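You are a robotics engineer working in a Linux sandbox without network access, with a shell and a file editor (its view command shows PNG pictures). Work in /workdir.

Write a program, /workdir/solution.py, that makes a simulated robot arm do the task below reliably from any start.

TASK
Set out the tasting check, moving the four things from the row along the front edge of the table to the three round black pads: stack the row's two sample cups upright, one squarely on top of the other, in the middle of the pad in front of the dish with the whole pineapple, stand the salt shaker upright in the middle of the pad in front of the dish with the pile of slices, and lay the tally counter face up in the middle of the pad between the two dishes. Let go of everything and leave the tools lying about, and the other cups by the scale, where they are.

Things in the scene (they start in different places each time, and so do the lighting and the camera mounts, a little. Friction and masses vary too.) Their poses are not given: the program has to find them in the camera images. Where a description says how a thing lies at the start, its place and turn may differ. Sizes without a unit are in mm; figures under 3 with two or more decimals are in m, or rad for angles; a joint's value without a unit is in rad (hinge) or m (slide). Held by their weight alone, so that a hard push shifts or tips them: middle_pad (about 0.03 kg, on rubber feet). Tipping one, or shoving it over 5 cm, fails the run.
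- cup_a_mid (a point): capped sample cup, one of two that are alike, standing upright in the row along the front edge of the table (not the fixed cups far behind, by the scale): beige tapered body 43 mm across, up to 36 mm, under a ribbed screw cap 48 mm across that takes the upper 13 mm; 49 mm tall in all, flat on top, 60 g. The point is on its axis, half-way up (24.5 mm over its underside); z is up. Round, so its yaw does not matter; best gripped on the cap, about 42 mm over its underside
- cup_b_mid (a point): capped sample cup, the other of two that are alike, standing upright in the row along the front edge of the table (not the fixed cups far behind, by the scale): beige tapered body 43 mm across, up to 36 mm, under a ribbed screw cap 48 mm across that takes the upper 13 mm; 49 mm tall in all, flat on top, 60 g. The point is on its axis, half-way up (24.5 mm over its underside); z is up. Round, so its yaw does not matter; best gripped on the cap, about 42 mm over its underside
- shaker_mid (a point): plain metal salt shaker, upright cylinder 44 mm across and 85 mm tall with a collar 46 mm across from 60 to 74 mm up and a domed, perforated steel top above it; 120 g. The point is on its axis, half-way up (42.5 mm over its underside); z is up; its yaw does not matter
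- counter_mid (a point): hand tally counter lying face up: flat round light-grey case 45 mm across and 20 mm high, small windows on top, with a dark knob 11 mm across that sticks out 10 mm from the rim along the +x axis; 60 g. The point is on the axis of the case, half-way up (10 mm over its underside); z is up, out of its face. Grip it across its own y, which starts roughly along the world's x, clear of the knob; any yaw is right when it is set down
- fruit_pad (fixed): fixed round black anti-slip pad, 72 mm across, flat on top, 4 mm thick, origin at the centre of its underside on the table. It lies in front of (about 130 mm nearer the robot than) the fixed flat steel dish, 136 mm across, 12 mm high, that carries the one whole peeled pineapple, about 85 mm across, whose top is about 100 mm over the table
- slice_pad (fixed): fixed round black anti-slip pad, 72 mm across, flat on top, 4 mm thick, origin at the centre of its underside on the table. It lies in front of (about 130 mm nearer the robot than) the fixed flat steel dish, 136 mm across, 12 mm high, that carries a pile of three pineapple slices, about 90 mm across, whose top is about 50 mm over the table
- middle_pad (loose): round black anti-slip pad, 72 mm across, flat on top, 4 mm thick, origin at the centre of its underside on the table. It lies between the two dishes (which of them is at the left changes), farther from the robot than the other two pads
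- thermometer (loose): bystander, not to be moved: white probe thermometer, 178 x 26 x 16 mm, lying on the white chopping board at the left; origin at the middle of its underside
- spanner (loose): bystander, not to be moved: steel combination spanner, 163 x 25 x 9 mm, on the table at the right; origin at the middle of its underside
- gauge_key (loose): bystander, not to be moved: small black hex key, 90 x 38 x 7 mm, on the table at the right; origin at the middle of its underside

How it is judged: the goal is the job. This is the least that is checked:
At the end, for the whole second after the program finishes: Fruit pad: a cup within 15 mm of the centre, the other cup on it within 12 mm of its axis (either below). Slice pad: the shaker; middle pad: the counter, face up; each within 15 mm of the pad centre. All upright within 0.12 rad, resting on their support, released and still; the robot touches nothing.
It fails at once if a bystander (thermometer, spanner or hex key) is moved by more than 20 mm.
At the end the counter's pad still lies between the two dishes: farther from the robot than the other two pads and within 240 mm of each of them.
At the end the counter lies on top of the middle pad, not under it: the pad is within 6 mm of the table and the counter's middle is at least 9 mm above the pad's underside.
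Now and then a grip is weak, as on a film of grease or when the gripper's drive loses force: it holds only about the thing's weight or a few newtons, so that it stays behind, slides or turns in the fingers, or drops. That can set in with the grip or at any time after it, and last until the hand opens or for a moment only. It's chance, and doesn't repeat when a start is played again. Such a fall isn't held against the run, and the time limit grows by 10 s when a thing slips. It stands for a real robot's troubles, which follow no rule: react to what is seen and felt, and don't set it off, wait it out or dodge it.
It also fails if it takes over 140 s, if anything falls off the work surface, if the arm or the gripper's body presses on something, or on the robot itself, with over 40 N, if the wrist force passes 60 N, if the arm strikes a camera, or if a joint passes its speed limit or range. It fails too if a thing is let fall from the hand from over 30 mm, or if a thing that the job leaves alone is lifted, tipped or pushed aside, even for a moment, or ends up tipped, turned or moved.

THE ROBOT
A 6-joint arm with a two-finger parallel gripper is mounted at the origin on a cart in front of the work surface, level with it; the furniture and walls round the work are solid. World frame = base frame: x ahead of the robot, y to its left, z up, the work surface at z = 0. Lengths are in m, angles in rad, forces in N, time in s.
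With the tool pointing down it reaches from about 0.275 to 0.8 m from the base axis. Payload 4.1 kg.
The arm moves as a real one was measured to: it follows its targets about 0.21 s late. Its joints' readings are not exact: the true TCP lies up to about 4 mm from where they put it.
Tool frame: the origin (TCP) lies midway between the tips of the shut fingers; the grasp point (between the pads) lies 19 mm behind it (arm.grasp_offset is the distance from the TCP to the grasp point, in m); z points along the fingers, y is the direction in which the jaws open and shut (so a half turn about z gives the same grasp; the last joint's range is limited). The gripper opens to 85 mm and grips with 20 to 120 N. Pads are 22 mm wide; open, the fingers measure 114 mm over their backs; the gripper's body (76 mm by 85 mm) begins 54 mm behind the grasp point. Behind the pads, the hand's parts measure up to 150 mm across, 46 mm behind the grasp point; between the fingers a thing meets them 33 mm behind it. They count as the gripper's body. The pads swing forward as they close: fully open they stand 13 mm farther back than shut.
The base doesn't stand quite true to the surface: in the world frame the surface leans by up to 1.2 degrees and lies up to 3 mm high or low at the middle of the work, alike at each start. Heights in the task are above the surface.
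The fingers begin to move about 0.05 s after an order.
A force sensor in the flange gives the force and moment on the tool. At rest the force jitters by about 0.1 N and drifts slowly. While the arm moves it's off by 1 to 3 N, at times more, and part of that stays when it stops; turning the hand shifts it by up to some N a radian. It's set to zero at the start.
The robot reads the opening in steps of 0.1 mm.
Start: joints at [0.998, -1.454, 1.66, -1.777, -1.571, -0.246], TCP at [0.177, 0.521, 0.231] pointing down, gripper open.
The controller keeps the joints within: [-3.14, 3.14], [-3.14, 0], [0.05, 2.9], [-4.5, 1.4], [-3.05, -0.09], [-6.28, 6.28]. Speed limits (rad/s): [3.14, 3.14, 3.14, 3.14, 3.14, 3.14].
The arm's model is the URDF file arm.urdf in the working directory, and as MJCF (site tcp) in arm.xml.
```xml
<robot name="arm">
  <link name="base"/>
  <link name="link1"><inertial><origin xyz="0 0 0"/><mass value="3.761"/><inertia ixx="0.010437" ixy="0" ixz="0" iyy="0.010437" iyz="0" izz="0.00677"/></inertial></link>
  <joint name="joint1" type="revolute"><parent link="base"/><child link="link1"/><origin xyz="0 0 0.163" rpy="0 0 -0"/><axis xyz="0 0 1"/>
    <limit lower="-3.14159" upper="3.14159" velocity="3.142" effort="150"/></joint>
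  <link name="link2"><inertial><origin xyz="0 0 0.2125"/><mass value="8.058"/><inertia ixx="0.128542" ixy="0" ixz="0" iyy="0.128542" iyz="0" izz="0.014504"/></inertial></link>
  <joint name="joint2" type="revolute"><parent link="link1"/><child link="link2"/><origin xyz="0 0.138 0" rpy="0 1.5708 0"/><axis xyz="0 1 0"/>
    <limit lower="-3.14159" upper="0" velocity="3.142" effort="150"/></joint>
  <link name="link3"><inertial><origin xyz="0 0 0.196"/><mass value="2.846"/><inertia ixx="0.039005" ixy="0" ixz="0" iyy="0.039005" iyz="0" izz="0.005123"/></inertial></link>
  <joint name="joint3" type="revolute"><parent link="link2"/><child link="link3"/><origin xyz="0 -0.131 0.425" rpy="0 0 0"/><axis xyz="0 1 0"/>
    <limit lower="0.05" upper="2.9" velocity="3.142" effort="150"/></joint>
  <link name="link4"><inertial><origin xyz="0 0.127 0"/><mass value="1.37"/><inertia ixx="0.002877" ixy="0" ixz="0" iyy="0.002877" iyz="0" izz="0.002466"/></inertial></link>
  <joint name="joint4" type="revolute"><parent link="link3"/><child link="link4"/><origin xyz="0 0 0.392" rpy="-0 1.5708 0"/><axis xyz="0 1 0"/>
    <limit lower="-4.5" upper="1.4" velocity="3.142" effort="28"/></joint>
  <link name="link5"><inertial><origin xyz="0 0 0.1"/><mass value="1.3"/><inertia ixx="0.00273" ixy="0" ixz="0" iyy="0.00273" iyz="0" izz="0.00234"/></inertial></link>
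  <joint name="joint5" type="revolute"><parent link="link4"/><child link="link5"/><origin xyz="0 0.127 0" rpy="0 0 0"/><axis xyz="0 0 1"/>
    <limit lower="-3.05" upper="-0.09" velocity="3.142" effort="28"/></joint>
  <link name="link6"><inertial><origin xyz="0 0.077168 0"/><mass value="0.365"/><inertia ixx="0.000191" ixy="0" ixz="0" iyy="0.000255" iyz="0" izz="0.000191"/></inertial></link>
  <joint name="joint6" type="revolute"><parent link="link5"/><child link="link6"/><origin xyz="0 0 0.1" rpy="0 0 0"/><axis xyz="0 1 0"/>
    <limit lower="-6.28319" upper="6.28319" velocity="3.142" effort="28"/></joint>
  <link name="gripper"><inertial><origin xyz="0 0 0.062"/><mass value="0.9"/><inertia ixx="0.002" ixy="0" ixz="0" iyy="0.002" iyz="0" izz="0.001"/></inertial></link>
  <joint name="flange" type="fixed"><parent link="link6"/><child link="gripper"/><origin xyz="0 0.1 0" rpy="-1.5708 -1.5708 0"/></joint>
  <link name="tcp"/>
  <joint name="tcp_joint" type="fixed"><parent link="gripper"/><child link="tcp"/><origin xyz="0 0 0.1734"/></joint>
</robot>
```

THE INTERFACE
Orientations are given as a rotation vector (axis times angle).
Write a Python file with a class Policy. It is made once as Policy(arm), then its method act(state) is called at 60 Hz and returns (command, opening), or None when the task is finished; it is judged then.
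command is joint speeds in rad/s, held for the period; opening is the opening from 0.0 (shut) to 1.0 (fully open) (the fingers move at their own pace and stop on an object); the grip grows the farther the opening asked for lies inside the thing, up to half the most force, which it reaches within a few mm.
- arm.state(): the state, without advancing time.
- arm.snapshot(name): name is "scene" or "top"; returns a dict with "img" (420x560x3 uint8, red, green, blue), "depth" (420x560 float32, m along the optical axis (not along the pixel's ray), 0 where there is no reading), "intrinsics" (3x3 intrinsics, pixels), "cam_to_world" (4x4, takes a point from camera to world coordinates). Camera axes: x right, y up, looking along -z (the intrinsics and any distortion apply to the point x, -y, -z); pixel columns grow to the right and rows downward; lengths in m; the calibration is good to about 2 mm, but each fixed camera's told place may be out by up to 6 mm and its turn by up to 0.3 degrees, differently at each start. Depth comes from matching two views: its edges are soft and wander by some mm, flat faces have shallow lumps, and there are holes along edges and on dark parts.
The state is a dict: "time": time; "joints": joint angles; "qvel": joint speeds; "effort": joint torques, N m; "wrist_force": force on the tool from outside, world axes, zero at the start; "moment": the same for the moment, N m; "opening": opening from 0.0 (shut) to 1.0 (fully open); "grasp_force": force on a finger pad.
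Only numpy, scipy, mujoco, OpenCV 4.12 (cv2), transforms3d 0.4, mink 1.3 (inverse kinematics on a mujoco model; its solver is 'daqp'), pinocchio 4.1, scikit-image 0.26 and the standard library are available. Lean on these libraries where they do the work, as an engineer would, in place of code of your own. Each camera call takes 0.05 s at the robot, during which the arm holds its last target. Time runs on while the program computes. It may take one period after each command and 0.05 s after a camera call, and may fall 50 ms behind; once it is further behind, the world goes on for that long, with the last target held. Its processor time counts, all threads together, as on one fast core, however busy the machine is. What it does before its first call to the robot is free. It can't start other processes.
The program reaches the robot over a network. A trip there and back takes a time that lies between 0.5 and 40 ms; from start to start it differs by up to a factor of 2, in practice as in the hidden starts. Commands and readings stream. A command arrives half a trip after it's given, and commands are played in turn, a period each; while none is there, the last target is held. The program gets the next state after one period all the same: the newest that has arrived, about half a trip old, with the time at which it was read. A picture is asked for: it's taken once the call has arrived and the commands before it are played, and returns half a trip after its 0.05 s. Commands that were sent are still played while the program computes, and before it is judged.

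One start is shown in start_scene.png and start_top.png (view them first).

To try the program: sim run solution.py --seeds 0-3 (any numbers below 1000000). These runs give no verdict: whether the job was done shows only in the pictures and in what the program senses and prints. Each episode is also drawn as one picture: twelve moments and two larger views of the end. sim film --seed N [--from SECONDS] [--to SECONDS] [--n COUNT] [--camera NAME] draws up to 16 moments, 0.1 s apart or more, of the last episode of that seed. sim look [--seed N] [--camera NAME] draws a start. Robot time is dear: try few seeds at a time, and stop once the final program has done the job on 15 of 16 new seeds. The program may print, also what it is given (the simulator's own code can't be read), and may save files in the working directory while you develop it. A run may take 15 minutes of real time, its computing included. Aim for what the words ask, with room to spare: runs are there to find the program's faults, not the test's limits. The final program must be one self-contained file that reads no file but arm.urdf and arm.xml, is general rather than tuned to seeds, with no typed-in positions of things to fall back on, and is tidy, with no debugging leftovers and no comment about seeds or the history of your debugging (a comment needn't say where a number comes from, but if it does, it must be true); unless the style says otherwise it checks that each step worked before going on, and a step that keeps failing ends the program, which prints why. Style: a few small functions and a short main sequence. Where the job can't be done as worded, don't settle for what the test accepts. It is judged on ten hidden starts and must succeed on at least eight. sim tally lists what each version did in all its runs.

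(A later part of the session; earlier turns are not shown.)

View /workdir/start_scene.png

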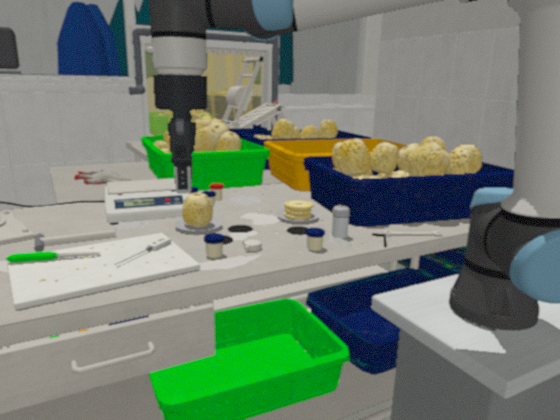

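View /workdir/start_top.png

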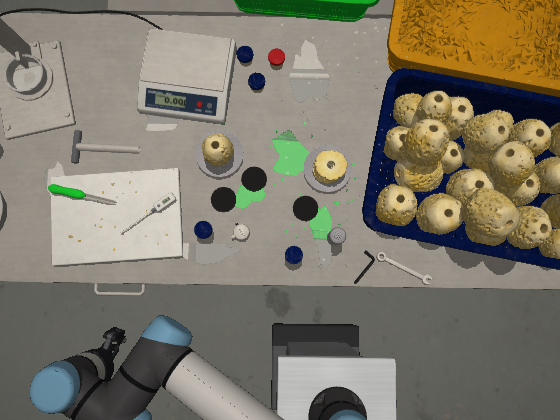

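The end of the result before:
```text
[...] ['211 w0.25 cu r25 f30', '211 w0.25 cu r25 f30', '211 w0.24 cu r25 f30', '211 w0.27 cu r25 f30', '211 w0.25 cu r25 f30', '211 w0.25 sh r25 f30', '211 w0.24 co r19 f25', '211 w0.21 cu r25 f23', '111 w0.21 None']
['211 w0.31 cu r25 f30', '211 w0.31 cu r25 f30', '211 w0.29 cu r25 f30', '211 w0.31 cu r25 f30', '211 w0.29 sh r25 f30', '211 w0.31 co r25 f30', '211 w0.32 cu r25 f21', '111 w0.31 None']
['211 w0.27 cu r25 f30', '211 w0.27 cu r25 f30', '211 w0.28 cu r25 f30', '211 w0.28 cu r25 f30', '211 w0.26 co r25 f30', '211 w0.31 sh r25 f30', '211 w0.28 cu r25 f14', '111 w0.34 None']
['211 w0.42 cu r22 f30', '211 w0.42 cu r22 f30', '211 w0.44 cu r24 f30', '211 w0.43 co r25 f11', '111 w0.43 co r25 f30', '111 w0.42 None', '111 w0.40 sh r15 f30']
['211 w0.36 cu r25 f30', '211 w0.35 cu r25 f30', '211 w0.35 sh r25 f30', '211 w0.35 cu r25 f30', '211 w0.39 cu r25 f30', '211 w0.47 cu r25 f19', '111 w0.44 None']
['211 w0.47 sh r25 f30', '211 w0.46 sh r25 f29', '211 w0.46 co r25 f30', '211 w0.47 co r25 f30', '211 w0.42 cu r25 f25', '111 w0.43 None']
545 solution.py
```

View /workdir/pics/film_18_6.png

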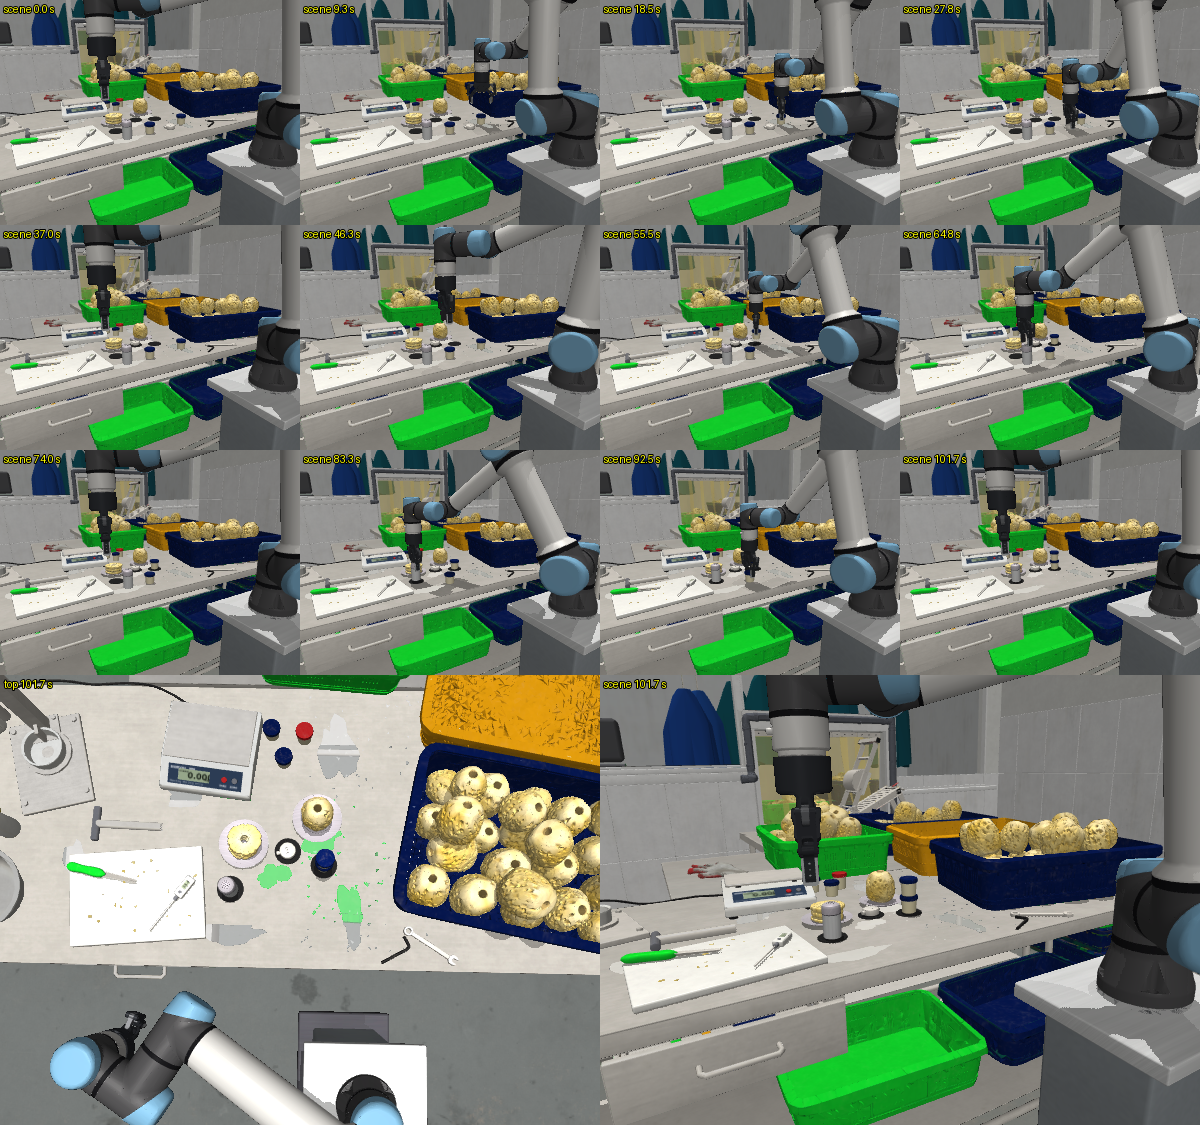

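```bash
cd /workdir; sim run solution.py --seeds 100-107
```

```text
seed 100: ran (80.63 s, 2.1 s of it while the program computed)
  peaks (forces smoothed over 0.04 s; joint_speed as a share of its limit): {'wrist_N': 13.87, 'joint_speed': 0.79}
  printed:
    Done: everything was seen in its place.
seed 101: ran (87.39 s, 2.27 s of it while the program computed)
  peaks (forces smoothed over 0.04 s; joint_speed as a share of its limit): {'wrist_N': 16.8, 'joint_speed': 0.66}
  printed:
    At 55 s: did not feel the shaker touch down.
    Done: everything was seen in its place.
seed 102: ran (78.34 s, 1.84 s of it while the program computed)
  peaks (forces smoothed over 0.04 s; joint_speed as a share of its limit): {'wrist_N': 15.84, 'joint_speed': 0.81}
  printed:
    Done: everything was seen in its place.
seed 103: ran (76.13 s, 1.89 s of it while the program computed)
  peaks (forces smoothed over 0.04 s; joint_speed as a share of its limit): {'wrist_N': 16.88, 'joint_speed': 0.57}
  printed:
    Done: everything was seen in its place.
seed 104: ran (102.62 s, 2.67 s of it while the program computed)
  peaks (forces smoothed over 0.04 s; joint_speed as a share of its limit): {'wrist_N': 17.01, 'joint_speed': 0.6}
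  printed:
    At 31 s: the grip on the shaker went weak, so it was put down.
    At 44 s: the grip on the shaker went weak, so it was put down.
    Done: everything was seen in its place.
seed 105: ran (94.78 s, 2.25 s of it while the program computed)
  peaks (forces smoothed over 0.04 s; joint_speed as a share of its limit): {'wrist_N': 12.9, 'joint_speed': 0.76}
  printed:
    At 32 s: the grip on the cup went weak, so it was put down.
    Done: everything was seen in its place.
seed 106: ran (78.11 s, 1.75 s of it while the program computed)
  peaks (forces smoothed over 0.04 s; joint_speed as a share of its limit): {'wrist_N': 17.45, 'joint_speed': 0.71}
  printed:
    At 32 s: the grip on the shaker went weak, so it was put down.
    Done: everything was seen in its place.
seed 107: ran (92.52 s, 2.38 s of it while the program computed)
  peaks (forces smoothed over 0.04 s; joint_speed as a share of its limit): {'wrist_N': 17.59, 'joint_speed': 0.57}
  printed:
    At 29 s: did not feel the cup touch down.
    Done: everything was seen in its place.
seed 100 drawn, picture: /workdir/pics/film_26_100.png
seed 101 drawn, picture: /workdir/pics/film_26_101.png
seed 102 drawn, picture: /workdir/pics/film_26_102.png
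seed 103 drawn, picture: /workdir/pics/film_26_103.png
seed 104 drawn, picture: /workdir/pics/film_26_104.png
seed 105 drawn, picture: /workdir/pics/film_26_105.png
seed 106 drawn, picture: /workdir/pics/film_26_106.png
seed 107 drawn, picture: /workdir/pics/film_26_107.png
8 run
```

```bash
cd /workdir; sim run solution.py --seeds 108-115; cat > mont.py <<'E'
import cv2,glob,numpy as np
for name,seeds in (('a',range(100,108)),('b',range(108,116))):
    T=[]
    for s in seeds:
        im=cv2.imread(sorted(glob.glob(f'pics/film_*_{s}.png'))[-1])
        t=np.hstack([im[760:1000,110:490],im[790:1030,720:1080]]);t=cv2.resize(t,None,fx=1.35,fy=1.35,interpolation=cv2.INTER_CUBIC)
        cv2.putText(t,str(s),(5,25),0,.9,(0,0,255),2);T.append(t)
    cv2.imwrite(f'end_{name}.png',np.vstack([np.hstack(T[i:i+2]) for i in range(0,8,2)]))
E
python mont.py
```

View /workdir/end_a.png

View /workdir/end_b.png

```text
seed 108: ran (79.46 s, 2.01 s of it while the program computed)
  peaks (forces smoothed over 0.04 s; joint_speed as a share of its limit): {'wrist_N': 15.56, 'joint_speed': 0.68}
  printed:
    Done: everything was seen in its place.
seed 109: ran (93.44 s, 2.26 s of it while the program computed)
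  peaks (forces smoothed over 0.04 s; joint_speed as a share of its limit): {'wrist_N': 29.05, 'joint_speed': 0.57}
  printed:
    At 75 s: the grip on the cup went weak, so it was put down.
    Done: everything was seen in its place.
seed 110: ran (77.72 s, 1.96 s of it while the program computed)
  peaks (forces smoothed over 0.04 s; joint_speed as a share of its limit): {'wrist_N': 15.31, 'joint_speed': 0.66}
  printed:
    Done: everything was seen in its place.
seed 111: ran (92.84 s, 2.35 s of it while the program computed)
  peaks (forces smoothed over 0.04 s; joint_speed as a share of its limit): {'wrist_N': 11.82, 'joint_speed': 0.8}
  printed:
    Done: everything was seen in its place.
seed 112: ran (88.97 s, 2.38 s of it while the program computed)
  peaks (forces smoothed over 0.04 s; joint_speed as a share of its limit): {'wrist_N': 14.15, 'joint_speed': 0.66}
  printed:
    At 58 s: the grip on the counter went weak, so it was put down.
    Done: everything was seen in its place.
seed 113: ran (91.37 s, 2.14 s of it while the program computed)
  peaks (forces smoothed over 0.04 s; joint_speed as a share of its limit): {'wrist_N': 17.12, 'joint_speed': 0.71}
  printed:
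    At 56 s: did not feel the shaker touch down.
    Done: everything was seen in its place.
seed 114: ran (79.37 s, 1.95 s of it while the program computed)
  peaks (forces smoothed over 0.04 s; joint_speed as a share of its limit): {'wrist_N': 19.13, 'joint_speed': 0.62}
  printed:
    Done: everything was seen in its place.
seed 115: ran (78.39 s, 2.03 s of it while the program computed)
  peaks (forces smoothed over 0.04 s; joint_speed as a share of its limit): {'wrist_N': 15.36, 'joint_speed': 0.79}
  printed:
    Done: everything was seen in its place.
seed 108 drawn, picture: /workdir/pics/film_34_108.png
seed 109 drawn, picture: /workdir/pics/film_34_109.png
seed 110 drawn, picture: /workdir/pics/film_34_110.png
seed 111 drawn, picture: /workdir/pics/film_34_111.png
seed 112 drawn, picture: /workdir/pics/film_34_112.png
seed 113 drawn, picture: /workdir/pics/film_34_113.png
seed 114 drawn, picture: /workdir/pics/film_34_114.png
seed 115 drawn, picture: /workdir/pics/film_34_115.png
8 run
```

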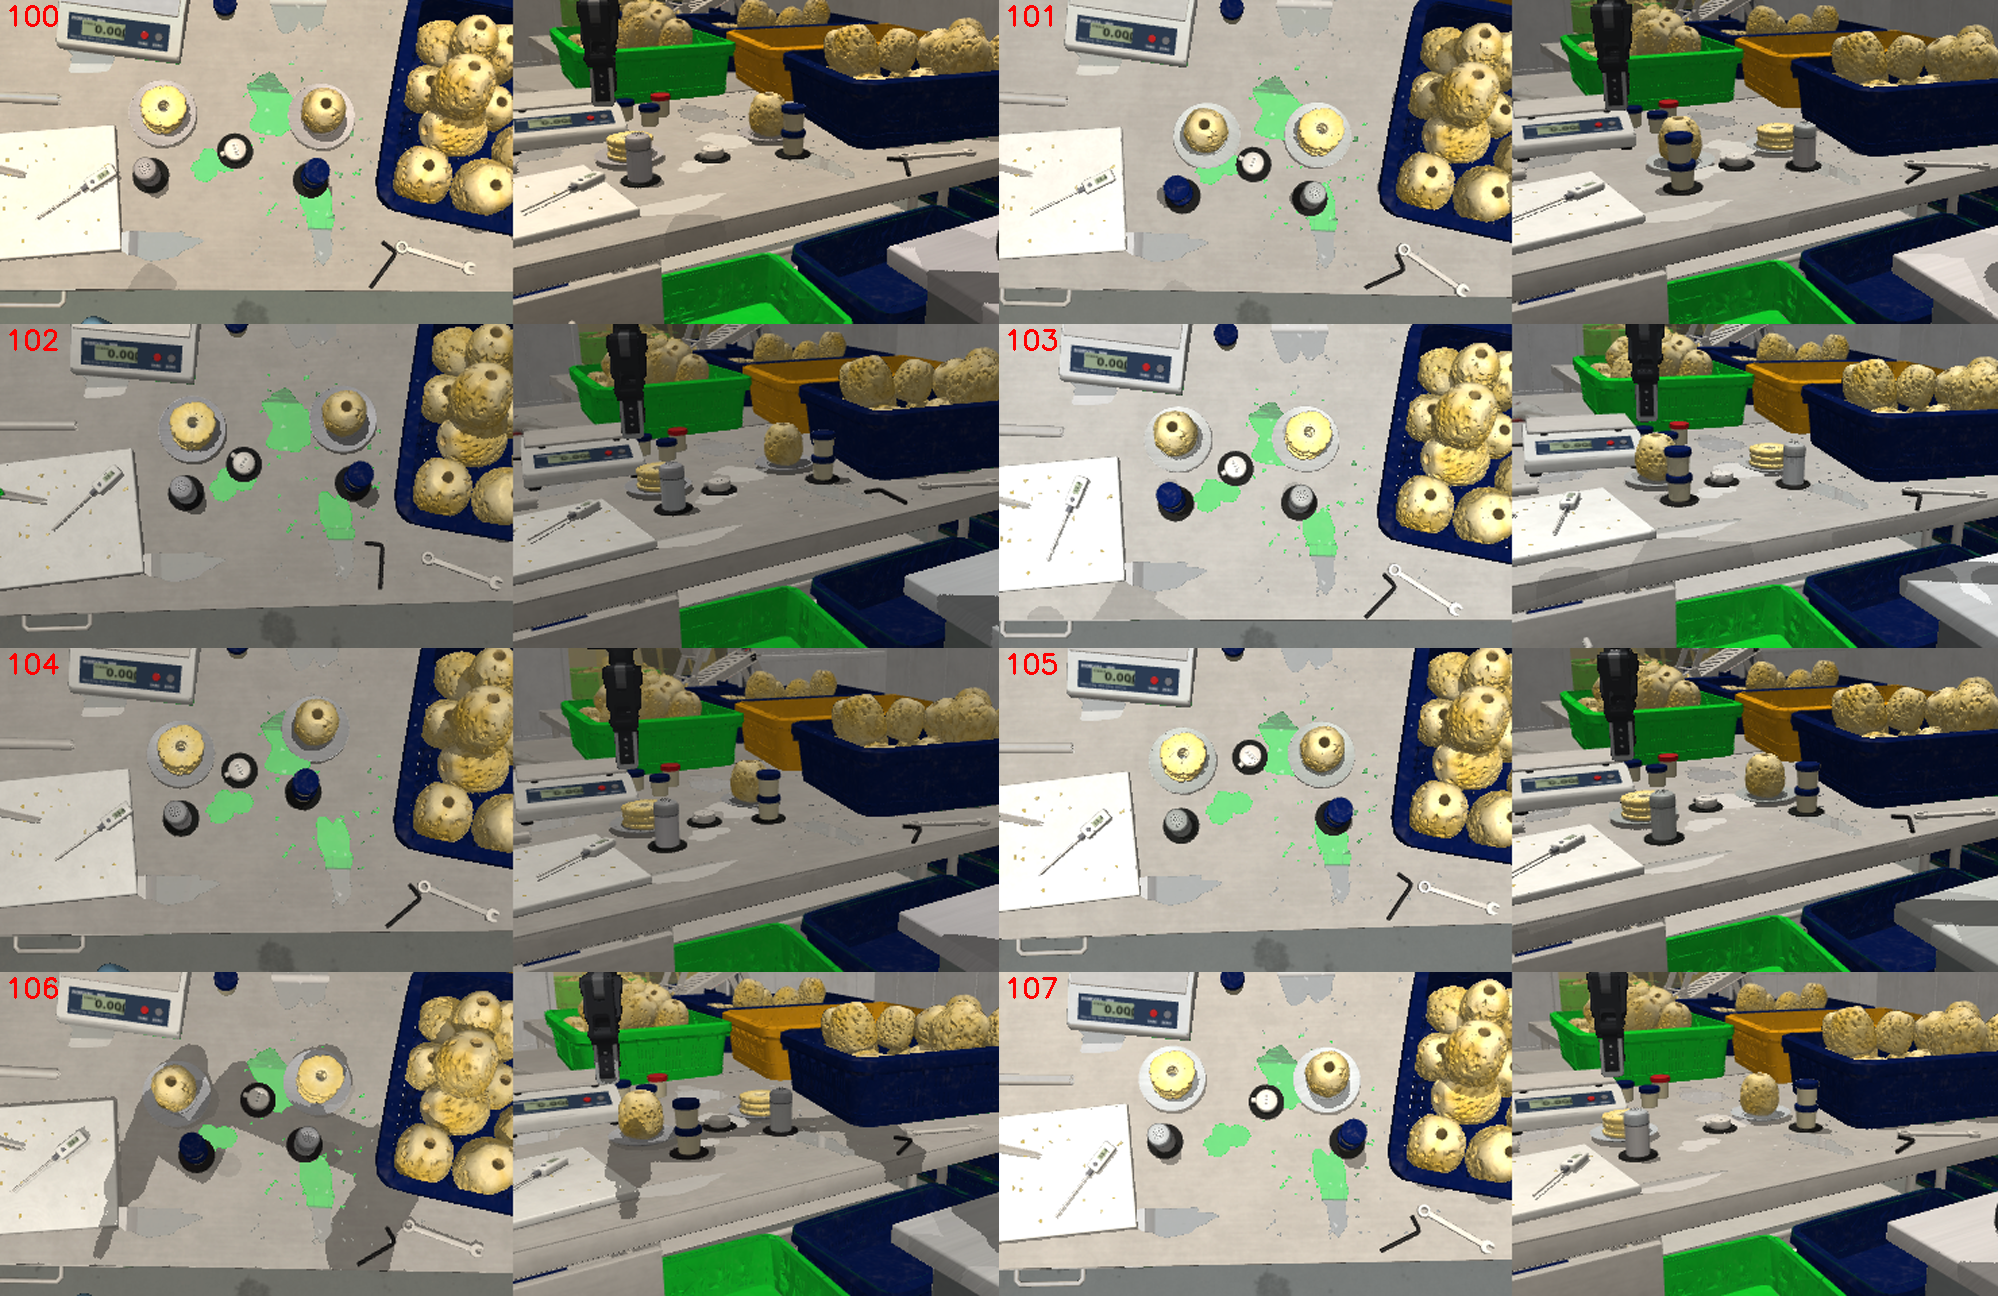

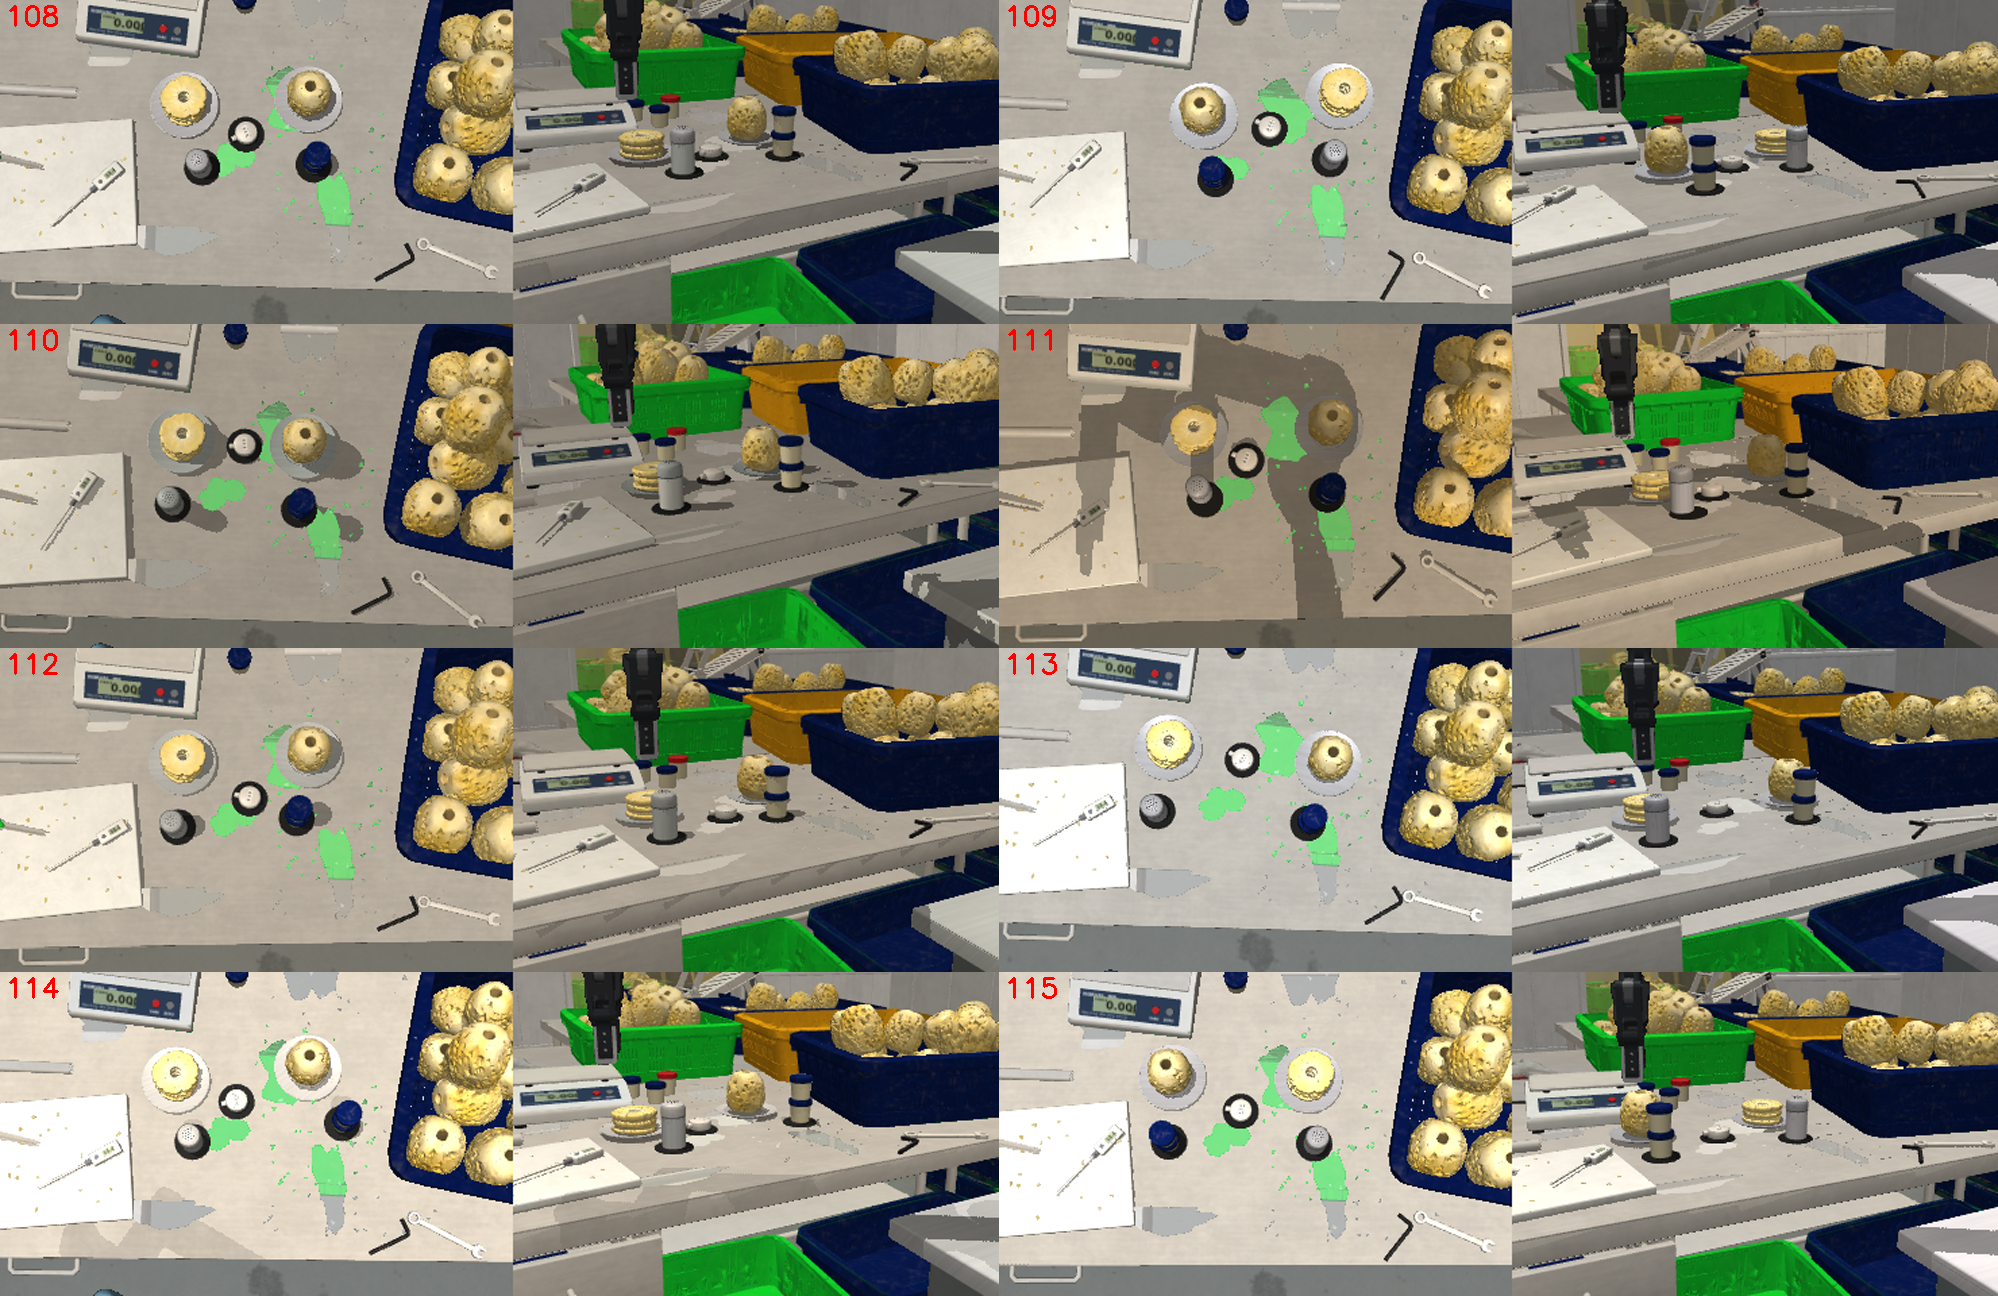

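```bash
cd /workdir; sim film --seed 111 --from 20 --to 93 --n 16 --camera top; sim film --seed 102 --n 4 --camera top; sim film --seed 113 --from 51 --to 58 --n 8; sim film --seed 109 --from 68 --to 76 --n 12; ls -t pics | head -5
```

```text
picture: /workdir/pics/part_0_111.png
picture: /workdir/pics/part_1_102.png
picture: /workdir/pics/part_2_113.png
picture: /workdir/pics/part_3_109.png
part_3_109.png
part_2_113.png
part_1_102.png
part_0_111.png
film_34_115.png
```

View /workdir/pics/part_0_111.png

View /workdir/pics/part_1_102.png

View /workdir/pics/part_2_113.png

View /workdir/pics/part_3_109.png

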